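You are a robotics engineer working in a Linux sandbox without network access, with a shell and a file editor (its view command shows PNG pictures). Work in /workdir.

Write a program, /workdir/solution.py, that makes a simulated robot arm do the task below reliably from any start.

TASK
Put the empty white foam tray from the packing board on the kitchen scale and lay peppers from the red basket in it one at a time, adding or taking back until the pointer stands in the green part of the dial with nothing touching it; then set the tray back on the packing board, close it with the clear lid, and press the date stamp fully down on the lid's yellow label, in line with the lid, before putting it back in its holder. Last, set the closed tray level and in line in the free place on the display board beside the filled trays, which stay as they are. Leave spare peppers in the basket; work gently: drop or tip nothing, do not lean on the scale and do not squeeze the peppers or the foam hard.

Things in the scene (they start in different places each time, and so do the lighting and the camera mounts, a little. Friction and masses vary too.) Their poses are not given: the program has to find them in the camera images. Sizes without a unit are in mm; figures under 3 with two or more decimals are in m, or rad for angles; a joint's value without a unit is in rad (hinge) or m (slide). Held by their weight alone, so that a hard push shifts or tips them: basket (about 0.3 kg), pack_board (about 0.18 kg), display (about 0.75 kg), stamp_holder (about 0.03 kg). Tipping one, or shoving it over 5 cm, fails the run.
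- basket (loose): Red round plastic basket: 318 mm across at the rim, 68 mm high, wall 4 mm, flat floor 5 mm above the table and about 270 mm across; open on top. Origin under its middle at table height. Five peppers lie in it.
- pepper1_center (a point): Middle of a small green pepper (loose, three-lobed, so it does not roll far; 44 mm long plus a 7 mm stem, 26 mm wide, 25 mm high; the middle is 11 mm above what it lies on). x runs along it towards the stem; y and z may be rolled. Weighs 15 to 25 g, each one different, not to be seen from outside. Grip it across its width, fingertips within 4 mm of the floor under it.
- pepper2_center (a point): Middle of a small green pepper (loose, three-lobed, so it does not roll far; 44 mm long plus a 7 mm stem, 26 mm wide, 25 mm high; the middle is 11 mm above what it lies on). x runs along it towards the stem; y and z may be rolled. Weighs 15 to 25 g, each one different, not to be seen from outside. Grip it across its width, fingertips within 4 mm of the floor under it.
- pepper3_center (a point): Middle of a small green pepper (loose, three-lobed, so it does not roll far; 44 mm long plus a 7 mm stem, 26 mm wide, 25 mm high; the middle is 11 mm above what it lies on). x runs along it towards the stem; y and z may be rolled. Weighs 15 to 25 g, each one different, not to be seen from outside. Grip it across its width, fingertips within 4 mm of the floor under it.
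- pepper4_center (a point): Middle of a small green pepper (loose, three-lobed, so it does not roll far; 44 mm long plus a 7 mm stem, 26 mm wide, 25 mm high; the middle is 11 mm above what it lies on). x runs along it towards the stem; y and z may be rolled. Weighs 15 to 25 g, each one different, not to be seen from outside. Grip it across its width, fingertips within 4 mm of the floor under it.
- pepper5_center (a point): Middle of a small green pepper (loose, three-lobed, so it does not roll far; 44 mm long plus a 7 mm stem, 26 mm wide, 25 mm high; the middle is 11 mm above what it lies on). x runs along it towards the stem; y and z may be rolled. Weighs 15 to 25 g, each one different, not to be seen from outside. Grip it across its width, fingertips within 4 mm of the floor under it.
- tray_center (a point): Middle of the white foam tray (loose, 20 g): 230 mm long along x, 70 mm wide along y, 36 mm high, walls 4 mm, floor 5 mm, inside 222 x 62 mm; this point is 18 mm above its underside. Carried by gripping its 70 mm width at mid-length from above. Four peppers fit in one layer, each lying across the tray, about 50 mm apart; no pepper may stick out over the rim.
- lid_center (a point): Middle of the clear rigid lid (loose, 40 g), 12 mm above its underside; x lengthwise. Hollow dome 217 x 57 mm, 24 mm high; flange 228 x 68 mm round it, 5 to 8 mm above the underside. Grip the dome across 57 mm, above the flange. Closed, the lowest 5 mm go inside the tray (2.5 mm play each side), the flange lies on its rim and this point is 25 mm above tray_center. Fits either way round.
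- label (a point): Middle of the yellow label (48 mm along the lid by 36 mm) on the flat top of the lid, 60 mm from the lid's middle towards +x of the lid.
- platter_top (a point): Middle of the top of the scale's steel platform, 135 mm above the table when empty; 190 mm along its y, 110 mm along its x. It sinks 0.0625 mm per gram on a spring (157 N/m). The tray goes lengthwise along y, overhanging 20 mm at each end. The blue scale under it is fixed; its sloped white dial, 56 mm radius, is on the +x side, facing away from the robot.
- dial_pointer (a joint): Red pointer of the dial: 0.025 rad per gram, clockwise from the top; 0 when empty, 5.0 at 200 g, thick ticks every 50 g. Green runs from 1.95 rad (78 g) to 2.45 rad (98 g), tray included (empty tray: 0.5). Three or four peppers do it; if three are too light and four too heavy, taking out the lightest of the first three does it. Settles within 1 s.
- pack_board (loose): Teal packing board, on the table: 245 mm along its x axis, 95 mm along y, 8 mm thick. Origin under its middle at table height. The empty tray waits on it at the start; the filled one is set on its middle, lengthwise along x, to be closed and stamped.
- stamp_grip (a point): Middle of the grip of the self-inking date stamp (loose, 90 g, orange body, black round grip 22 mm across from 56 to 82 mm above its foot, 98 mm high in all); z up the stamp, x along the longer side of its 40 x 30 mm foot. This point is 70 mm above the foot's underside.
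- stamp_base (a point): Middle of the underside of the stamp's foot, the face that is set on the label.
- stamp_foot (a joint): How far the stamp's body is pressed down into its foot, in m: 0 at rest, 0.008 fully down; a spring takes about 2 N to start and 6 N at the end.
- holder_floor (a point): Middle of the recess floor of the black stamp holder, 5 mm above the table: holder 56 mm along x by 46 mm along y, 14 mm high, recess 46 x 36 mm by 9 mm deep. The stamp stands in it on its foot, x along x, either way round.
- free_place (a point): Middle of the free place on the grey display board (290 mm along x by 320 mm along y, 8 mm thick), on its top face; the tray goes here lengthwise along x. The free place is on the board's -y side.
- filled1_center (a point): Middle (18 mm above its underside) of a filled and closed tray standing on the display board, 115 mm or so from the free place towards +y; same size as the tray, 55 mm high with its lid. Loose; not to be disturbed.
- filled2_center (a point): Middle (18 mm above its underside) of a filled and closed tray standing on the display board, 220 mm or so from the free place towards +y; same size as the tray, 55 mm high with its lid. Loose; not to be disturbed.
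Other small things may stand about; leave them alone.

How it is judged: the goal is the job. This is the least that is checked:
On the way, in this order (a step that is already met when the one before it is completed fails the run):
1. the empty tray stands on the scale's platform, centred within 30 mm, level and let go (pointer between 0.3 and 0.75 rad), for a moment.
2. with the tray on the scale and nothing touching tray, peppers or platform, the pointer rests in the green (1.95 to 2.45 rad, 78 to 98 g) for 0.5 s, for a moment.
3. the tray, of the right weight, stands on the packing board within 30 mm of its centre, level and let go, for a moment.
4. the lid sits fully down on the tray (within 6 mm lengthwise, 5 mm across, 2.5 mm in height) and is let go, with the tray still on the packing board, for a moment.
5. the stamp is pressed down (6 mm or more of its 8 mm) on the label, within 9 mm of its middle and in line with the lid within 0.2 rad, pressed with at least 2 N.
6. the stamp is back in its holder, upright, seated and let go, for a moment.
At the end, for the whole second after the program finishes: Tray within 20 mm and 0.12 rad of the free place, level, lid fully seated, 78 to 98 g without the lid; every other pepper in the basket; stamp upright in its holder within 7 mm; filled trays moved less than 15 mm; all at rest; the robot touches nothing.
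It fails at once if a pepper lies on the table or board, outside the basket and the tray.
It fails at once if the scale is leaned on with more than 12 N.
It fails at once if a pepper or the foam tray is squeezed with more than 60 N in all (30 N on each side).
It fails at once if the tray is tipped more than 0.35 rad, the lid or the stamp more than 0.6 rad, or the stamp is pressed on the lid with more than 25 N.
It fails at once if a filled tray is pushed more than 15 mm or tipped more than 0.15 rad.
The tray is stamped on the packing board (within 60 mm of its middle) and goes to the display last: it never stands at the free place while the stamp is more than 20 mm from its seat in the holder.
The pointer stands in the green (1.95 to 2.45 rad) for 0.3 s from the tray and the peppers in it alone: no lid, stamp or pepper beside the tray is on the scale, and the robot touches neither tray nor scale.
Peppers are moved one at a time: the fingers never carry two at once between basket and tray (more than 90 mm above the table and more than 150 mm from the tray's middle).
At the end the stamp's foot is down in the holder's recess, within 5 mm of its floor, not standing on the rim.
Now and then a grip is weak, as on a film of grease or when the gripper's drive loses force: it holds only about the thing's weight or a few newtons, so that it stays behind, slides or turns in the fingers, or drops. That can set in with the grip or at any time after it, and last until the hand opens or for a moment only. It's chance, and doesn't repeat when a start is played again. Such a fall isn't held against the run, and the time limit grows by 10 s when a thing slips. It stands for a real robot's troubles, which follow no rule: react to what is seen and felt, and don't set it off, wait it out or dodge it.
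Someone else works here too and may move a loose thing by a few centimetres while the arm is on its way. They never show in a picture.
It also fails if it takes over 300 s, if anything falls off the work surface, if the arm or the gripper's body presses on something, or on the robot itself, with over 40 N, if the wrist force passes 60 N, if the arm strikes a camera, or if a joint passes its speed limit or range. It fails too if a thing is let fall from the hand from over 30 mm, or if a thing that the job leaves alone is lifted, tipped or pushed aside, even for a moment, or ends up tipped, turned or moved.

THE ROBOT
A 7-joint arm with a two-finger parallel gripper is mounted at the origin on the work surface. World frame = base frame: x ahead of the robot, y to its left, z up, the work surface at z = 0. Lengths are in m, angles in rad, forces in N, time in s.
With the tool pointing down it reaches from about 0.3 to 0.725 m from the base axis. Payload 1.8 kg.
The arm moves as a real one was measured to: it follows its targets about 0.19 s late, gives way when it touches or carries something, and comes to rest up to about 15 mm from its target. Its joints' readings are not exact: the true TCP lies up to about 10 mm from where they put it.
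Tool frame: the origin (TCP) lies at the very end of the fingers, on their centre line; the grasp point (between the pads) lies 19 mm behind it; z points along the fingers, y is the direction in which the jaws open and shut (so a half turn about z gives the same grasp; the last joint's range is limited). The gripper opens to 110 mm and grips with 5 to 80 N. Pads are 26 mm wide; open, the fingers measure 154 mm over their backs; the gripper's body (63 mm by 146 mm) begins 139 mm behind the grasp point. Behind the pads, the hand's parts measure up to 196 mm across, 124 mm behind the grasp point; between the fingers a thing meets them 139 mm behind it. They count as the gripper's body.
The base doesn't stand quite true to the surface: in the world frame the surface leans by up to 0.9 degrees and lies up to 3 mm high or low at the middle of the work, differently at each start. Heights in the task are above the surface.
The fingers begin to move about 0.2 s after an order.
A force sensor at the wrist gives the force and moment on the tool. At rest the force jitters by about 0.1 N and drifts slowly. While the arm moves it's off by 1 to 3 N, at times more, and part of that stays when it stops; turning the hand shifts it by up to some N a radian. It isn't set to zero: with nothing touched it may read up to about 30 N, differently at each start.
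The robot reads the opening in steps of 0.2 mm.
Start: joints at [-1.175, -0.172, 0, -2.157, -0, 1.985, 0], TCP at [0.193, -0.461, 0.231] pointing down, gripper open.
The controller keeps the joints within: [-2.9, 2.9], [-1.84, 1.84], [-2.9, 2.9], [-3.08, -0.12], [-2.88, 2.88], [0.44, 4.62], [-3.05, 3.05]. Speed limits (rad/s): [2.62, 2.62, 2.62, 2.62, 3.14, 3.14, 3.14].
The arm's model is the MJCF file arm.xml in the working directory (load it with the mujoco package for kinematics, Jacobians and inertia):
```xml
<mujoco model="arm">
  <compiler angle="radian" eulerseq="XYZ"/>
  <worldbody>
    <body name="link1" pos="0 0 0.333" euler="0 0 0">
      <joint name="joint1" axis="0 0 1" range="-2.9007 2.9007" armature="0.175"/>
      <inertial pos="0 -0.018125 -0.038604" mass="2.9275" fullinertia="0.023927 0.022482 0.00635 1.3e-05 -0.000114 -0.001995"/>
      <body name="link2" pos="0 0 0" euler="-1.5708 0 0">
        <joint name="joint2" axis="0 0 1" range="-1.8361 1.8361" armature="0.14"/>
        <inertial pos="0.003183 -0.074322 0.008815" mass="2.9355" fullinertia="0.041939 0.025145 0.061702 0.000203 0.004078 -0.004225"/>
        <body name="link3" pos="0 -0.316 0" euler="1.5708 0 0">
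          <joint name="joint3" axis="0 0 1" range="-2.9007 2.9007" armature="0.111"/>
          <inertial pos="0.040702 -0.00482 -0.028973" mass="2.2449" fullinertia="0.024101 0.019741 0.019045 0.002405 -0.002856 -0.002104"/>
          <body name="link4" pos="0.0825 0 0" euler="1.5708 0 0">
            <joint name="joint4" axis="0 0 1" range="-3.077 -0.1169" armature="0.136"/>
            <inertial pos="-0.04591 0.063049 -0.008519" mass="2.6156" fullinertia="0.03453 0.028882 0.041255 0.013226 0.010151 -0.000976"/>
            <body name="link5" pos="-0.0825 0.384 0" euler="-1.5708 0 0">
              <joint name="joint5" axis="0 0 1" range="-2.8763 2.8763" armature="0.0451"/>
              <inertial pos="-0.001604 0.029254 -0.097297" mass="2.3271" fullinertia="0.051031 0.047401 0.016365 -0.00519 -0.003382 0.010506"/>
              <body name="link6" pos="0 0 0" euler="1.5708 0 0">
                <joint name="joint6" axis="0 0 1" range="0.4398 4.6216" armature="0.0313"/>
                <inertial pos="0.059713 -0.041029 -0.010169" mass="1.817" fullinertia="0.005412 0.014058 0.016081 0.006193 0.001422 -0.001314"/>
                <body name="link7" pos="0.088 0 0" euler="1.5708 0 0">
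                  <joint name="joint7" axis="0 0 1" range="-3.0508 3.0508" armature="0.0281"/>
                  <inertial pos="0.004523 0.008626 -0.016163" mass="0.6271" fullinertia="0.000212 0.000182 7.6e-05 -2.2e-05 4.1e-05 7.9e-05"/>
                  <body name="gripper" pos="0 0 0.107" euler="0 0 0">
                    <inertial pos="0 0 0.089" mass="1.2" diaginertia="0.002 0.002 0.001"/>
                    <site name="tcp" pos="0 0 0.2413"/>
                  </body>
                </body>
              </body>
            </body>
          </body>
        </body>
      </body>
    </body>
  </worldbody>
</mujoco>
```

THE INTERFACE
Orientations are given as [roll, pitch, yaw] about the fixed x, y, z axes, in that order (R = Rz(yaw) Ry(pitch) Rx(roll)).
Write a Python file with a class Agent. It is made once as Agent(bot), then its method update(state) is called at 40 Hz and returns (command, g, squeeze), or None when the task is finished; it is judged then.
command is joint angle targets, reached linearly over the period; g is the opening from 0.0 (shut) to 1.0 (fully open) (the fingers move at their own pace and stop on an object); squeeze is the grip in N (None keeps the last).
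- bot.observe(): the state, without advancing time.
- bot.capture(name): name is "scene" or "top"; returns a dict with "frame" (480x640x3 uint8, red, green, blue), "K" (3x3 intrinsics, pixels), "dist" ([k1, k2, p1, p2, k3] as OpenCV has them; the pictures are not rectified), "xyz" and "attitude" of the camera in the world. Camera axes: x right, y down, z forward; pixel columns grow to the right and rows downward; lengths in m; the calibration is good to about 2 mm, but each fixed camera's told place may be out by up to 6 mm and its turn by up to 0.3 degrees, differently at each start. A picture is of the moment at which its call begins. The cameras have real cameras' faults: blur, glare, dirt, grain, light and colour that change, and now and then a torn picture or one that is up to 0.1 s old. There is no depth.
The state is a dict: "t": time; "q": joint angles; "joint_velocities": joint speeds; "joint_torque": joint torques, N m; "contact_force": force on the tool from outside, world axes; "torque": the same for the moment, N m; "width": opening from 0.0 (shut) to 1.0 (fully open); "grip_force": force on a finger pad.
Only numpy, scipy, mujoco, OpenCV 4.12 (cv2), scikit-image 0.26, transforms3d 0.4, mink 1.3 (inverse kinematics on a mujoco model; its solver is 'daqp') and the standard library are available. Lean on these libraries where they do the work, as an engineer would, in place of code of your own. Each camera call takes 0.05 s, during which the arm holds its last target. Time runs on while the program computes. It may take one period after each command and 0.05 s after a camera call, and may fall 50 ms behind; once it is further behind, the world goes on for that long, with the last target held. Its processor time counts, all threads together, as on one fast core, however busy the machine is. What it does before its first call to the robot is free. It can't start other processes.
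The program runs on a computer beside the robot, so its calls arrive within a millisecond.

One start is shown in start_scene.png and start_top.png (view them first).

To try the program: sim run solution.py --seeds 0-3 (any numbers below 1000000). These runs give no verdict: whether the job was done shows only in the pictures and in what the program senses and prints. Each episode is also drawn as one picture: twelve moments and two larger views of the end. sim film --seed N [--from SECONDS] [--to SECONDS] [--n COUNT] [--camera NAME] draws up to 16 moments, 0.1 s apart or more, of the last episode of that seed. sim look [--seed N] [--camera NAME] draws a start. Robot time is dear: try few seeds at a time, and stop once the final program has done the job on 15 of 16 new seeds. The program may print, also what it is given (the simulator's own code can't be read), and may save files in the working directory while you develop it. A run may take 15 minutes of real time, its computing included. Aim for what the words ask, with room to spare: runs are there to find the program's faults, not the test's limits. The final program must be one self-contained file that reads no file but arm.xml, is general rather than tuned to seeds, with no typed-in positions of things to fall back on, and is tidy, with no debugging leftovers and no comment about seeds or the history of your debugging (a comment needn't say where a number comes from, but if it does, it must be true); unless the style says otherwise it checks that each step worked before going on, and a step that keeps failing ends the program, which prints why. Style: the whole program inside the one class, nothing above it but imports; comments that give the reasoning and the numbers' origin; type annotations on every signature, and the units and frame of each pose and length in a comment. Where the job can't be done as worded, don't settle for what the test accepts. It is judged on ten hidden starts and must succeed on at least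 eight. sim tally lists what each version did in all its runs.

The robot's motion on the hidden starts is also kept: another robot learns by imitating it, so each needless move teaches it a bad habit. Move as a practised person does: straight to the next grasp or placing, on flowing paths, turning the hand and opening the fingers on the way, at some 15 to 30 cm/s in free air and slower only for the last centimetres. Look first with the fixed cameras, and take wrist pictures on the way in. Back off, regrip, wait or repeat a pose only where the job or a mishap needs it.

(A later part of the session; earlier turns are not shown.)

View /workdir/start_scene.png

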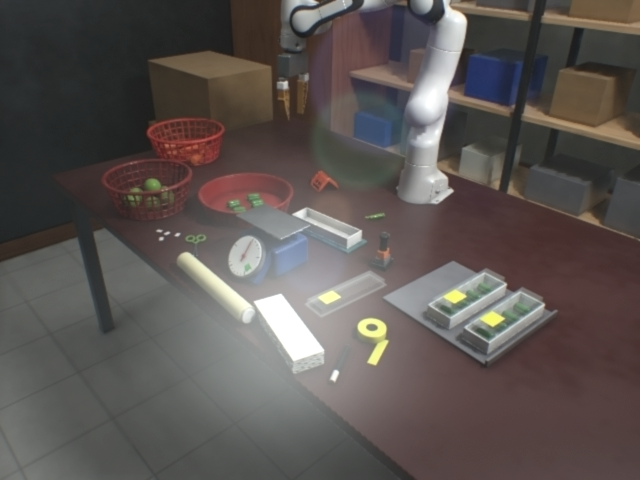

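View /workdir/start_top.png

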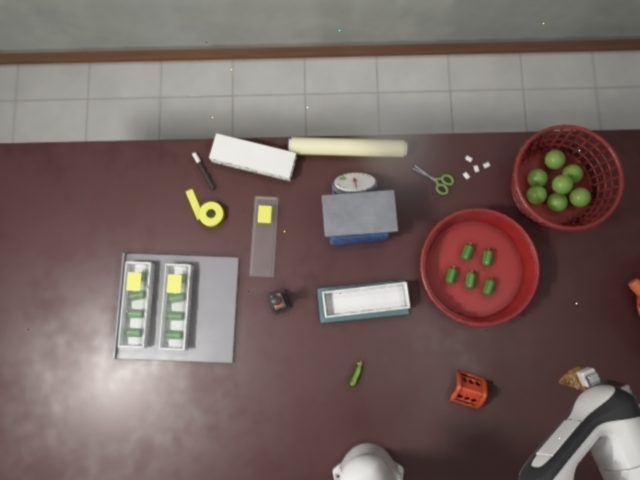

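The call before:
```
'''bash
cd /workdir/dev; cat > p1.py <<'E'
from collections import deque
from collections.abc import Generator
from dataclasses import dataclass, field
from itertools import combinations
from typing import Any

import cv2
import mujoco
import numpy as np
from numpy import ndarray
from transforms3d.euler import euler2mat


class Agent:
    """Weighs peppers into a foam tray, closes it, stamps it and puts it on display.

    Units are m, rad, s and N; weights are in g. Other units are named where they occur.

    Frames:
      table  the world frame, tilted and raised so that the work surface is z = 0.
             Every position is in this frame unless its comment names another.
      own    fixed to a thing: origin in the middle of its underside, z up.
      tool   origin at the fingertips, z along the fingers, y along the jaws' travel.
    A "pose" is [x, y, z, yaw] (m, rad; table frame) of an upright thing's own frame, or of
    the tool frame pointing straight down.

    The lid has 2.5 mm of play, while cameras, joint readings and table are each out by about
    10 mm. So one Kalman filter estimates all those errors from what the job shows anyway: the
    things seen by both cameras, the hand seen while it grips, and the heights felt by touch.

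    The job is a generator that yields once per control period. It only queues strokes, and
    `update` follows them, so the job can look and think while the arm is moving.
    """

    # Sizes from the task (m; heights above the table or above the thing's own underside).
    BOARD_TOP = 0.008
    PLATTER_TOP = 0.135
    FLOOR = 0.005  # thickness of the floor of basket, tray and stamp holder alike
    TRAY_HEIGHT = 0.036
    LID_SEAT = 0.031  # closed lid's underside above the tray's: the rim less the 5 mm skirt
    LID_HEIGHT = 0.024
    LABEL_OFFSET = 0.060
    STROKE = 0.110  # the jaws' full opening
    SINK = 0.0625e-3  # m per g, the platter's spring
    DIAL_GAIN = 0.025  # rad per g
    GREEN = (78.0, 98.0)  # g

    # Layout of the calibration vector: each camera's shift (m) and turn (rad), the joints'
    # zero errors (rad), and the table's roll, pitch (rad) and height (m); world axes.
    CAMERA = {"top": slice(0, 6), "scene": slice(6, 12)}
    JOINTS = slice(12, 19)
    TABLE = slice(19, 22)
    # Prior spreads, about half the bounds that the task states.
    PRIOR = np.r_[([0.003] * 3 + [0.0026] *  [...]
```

View /tmp/a.png

View /tmp/b.png

```text
0 1.51 {'display': [1.0, 0.86, 0.87], 'basket': [1.0, 0.95, 0.87], 'scale': [0.92, 0.91, 0.84], 'tray': [0.83, 0.93, 0.77], 'lid': [0.91, 0.76, 0.67], 'board': [0.84, 0.83], 'stand': [0.4, 0.55]}
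    [0.463 0.506 0.03 ] [ 0.527 -0.33  -0.001] [0.683 0.047 0.056] [ 0.455  0.013 -1.442] [ 0.452  0.249 -0.044] [ 0.451  0.012 -1.522] [0.622 0.259 0.471] [10.05   4.272  1.545]
1 1.51 {'display': [1.0, 0.89, 0.86], 'basket': [0.94, 0.96, 0.91], 'scale': [0.95, 0.96, 0.86], 'tray': [0.89, 0.97, 0.79], 'lid': [1.02, 0.94, 0.88], 'board': [0.84, 0.86], 'stand': [0.43, 0.64]}
    [0.462 0.507 0.02 ] [ 0.514 -0.296 -0.   ] [0.661 0.012 0.187] [ 0.437  0.001 -1.498] [0.618 0.262 0.081] [ 0.445 -0.001 -1.5  ] [0.43  0.236 0.047] [-0.609 12.228 -3.132]
2 1.48 {'display': [0.93, 0.86, 0.86], 'basket': [0.91, 0.94, 0.88], 'scale': [0.91, 0.83, 0.82], 'tray': [0.95, 0.95, 0.73], 'lid': [0.88, 0.94, 0.74], 'board': [0.78, 0.79], 'stand': [0.5, 0.6]}
    [0.447 0.513 0.028] [ 0.513 -0.324  0.   ] [ 0.669  0.04  -0.158] [ 0.453  0.044 -1.463] [0.453 0.256 0.032] [ 0.45   0.042 -1.485] [ 0.632  0.27  -0.235] [ 5.663 -7.701  0.474]
3 1.55 {'display': [0.97, 0.87, 0.87], 'basket': [0.95, 0.95, 0.92], 'scale': [0.99, 0.9, 0.85], 'tray': [0.88, 0.93, 0.69], 'lid': [0.91, 0.83, 0.71], 'board': [0.87, 0.81], 'stand': [0.44, 0.57]}
    [ 0.47   0.503 -0.044] [ 0.499 -0.341 -0.   ] [ 0.643  0.026 -0.164] [0.446 0.029 1.543] [0.446 0.257 0.085] [0.45  0.032 1.605] [ 0.617  0.271 -0.507] [ 0.732 -8.69  -1.519]
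4 1.59 {'display': [0.91, 0.87, 0.86], 'basket': [0.94, 0.94, 0.87], 'scale': [1.02, 0.93, 0.88], 'tray': [0.96, 0.85, 0.7], 'lid': [0.96, 0.82, 0.81], 'board': [0.88, 0.85], 'stand': [0.36, 0.54]}
    [0.477 0.522 0.023] [ 0.539 -0.321  0.   ] [ 0.661  0.046 -0.114] [ 0.44   0.022 -1.522] [0.611 0.267 0.059] [ 0.447  0.025 -1.559] [ 0.436  0.245 -0.418] [-0.089 12.603  0.126]
5 1.6 {'display': [0.88, 0.91, 0.9], 'basket': [0.89, 0.95, 0.86], 'scale': [0.92, 0.91, 0.85], 'tray': [0.97, 0.94, 0.74], 'lid': [0.92, 0.8, 0.66], 'board': [0.85, 0.84], 'stand': [0.42, 0.63]}
    [ 0.447  0.503 -0.055] [ 0.536 -0.303 -0.001] [0.68  0.04  0.075] [0.44  0.016 1.422] [ 0.444  0.252 -0.063] [0.445 0.018 1.497] [0.616 0.278 0.003] [9.651 7.801 0.166]
6 1.57 {'display': [0.94, 0.89, 0.83], 'basket': [0.87, 0.91, 0.85], 'scale': [1.03, 0.9, 0.87], 'tray': [0.85, 0.94, 0.74], 'lid': [0.92, 0.87, 0.69], 'board': [0.85, 0.81], 'stand': [0.37, 0.53]}
    [0.436 0.518 0.058] [ 0.526 -0.332 -0.   ] [ 0.666  0.026 -0.033] [ 0.451  0.01  -1.494] [0.452 0.232 0.087] [ 0.456  0.013 -1.452] [0.632 0.251 0.301] [-1.978 12.841  0.821]
7 1.59 {'display': [1.0, 0.86, 0.85], 'basket': [0.94, 0.95, 0.89], 'scale': [0.97, 0.91, 0.86], 'tray': [0.92, 0.9, 0.75], 'lid': [0.96, 0.83, 0.8], 'board': [0.86, 0.65], 'stand': [0.42, 0.52]}
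    [ 0.46   0.51  -0.019] [ 0.526 -0.304 -0.001] [0.661 0.039 0.003] [0.453 0.003 1.394] [0.447 0.235 0.088] [0.448 0.001 1.497] [0.622 0.277 0.444] [14.257  1.614 -0.634]
8 1.57 {'display': [0.97, 0.87, 0.85], 'basket': [0.81, 0.91, 0.72], 'scale': [0.96, 0.9, 0.9], 'tray': [0.87, 0.94, 0.68], 'lid': [0.98, 0.93, 0.55], 'board': [0.66, 0.82], 'stand': [0.42, 0.44]}
    [ 0.46   0.508 -0.006] [ 0.51  -0.302 -0.   ] [0.663 0.025 0.035] [ 0.45  -0.006 -1.599] [0.616 0.26  0.111] [ 0.448 -0.006 -1.679] [ 0.429  0.278 -1.063] [-3.875 10.045 -0.429]
9 1.54 {'display': [0.69, 0.73, 0.81], 'basket': [0.84, 0.9, 0.85], 'scale': [0.97, 0.96, 0.85], 'tray': [0.75, 0.75, 0.57], 'lid': [0.39, 0.41, 0.42], 'board': [0.57, 0.18], 'stand': [0.39, 0.52]}
    [ 0.447  0.518 -0.032] [ 0.544 -0.332 -0.001] [ 0.675  0.027 -0.166] [0.629 0.252 0.028] [ 0.581  0.321 -3.123] [0.64  0.24  0.046] [0.432 0.245 0.309] [-0.474 15.141 -0.742]
10 1.57 {'display': [1.05, 0.93, 0.88], 'basket': [0.97, 0.96, 0.92], 'scale': [1.01, 0.93, 0.8], 'tray': [0.83, 0.92, 0.77], 'lid': [0.92, 0.83, 0.73], 'board': [0.85, 0.9], 'stand': [0.45, 0.65]}
    [ 0.443  0.515 -0.037] [ 0.539 -0.34   0.   ] [0.65  0.023 0.067] [ 0.446 -0.002  1.544] [0.613 0.254 0.068] [0.438 0.004 1.594] [ 0.429  0.263 -0.097] [-2.095  9.123 -3.24 ]
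11 1.56 {'display': [0.9, 0.87, 0.87], 'basket': [0.8, 0.81, 0.71], 'scale': [0.93, 0.95, 0.87], 'tray': [0.91, 0.7, 0.5], 'lid': [0.4, 0.31, 0.33], 'board': [0.52, 0.19], 'stand': [0.36, 0.49]}
    [ 0.435  0.505 -0.007] [ 0.5   -0.325 -0.   ] [ 0.652  0.037 -0.152] [ 0.61   0.264 -0.072] [ 0.433 -0.002  1.655] [ 0.612  0.249 -0.089] [0.46  0.244 0.442] [ 2.637  8.534 -0.295]
12 1.58 {'display': [0.97, 0.85, 0.85], 'basket': [0.74, 0.78, 0.71], 'scale': [0.92, 0.93, 0.92], 'tray': [0.9, 0.89, 0.73], 'lid': [0.89, 0.8, 0.8], 'board': [0.87, 0.87], 'stand': [0.36, 0.5]}
    [0.474 0.516 0.044] [ 0.509 -0.307 -0.001] [0.682 0.019 0.113] [0.462 0.036 1.4  ] [ 0.631  0.28  -0.084] [0.452 0.027 1.473] [ 0.448  0.255 -1.265] [ 4.321 -9.713 -5.849]
13 1.52 {'display': [0.9, 0.89, 0.9], 'basket': [0.95, 0.93, 0.88], 'scale': [0.99, 0.9, 0.82], 'tray': [0.93, 0.96, 0.79], 'lid': [0.92, 0.9, 0.81], 'board': [0.87, 0.84], 'stand': [0.38, 0.51]}
    [0.469 0.525 0.042] [ 0.544 -0.3   -0.   ] [ 0.672  0.047 -0.112] [0.452 0.024 1.49 ] [0.625 0.255 0.054] [0.454 0.029 1.585] [ 0.463  0.266 -1.177] [ 4.774 10.873  1.329]
14 1.51 {'display': [0.91, 0.85, 0.86], 'basket': [0.89, 0.91, 0.86], 'scale': [1.01, 0.95, 0.9], 'tray': [0.91, 0.98, 0.8], 'lid': [0.93, 0.93, 0.81], 'board': [0.77, 0.6], 'stand': [0.4, 0.6]}
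    [0.465 0.518 0.041] [ 0.538 -0.329 -0.001] [0.679 0.006 0.172] [ 0.448  0.04  -1.406] [ 0.443  0.242 -0.078] [ 0.432  0.036 -1.399] [0.627 0.278 0.179] [-1.667  0.156 -1.428]
15 1.53 {'display': [0.99, 0.9, 0.9], 'basket': [0.78, 0.92, 0.85], 'scale': [0.94, 0.93, 0.92], 'tray': [0.89, 0.93, 0.75], 'lid': [1.0, 0.84, 0.83], 'board': [0.74, 0.81], 'stand': [0.39, 0.52]}
    [0.47  0.511 0.029] [ 0.529 -0.309 -0.001] [ 0.666  0.009 -0.098] [ 0.453 -0.009  1.436] [0.43  0.253 0.09 ] [ 0.449 -0.006  1.532] [ 0.607  0.27  -0.567] [14.811  5.245 -3.892]
```

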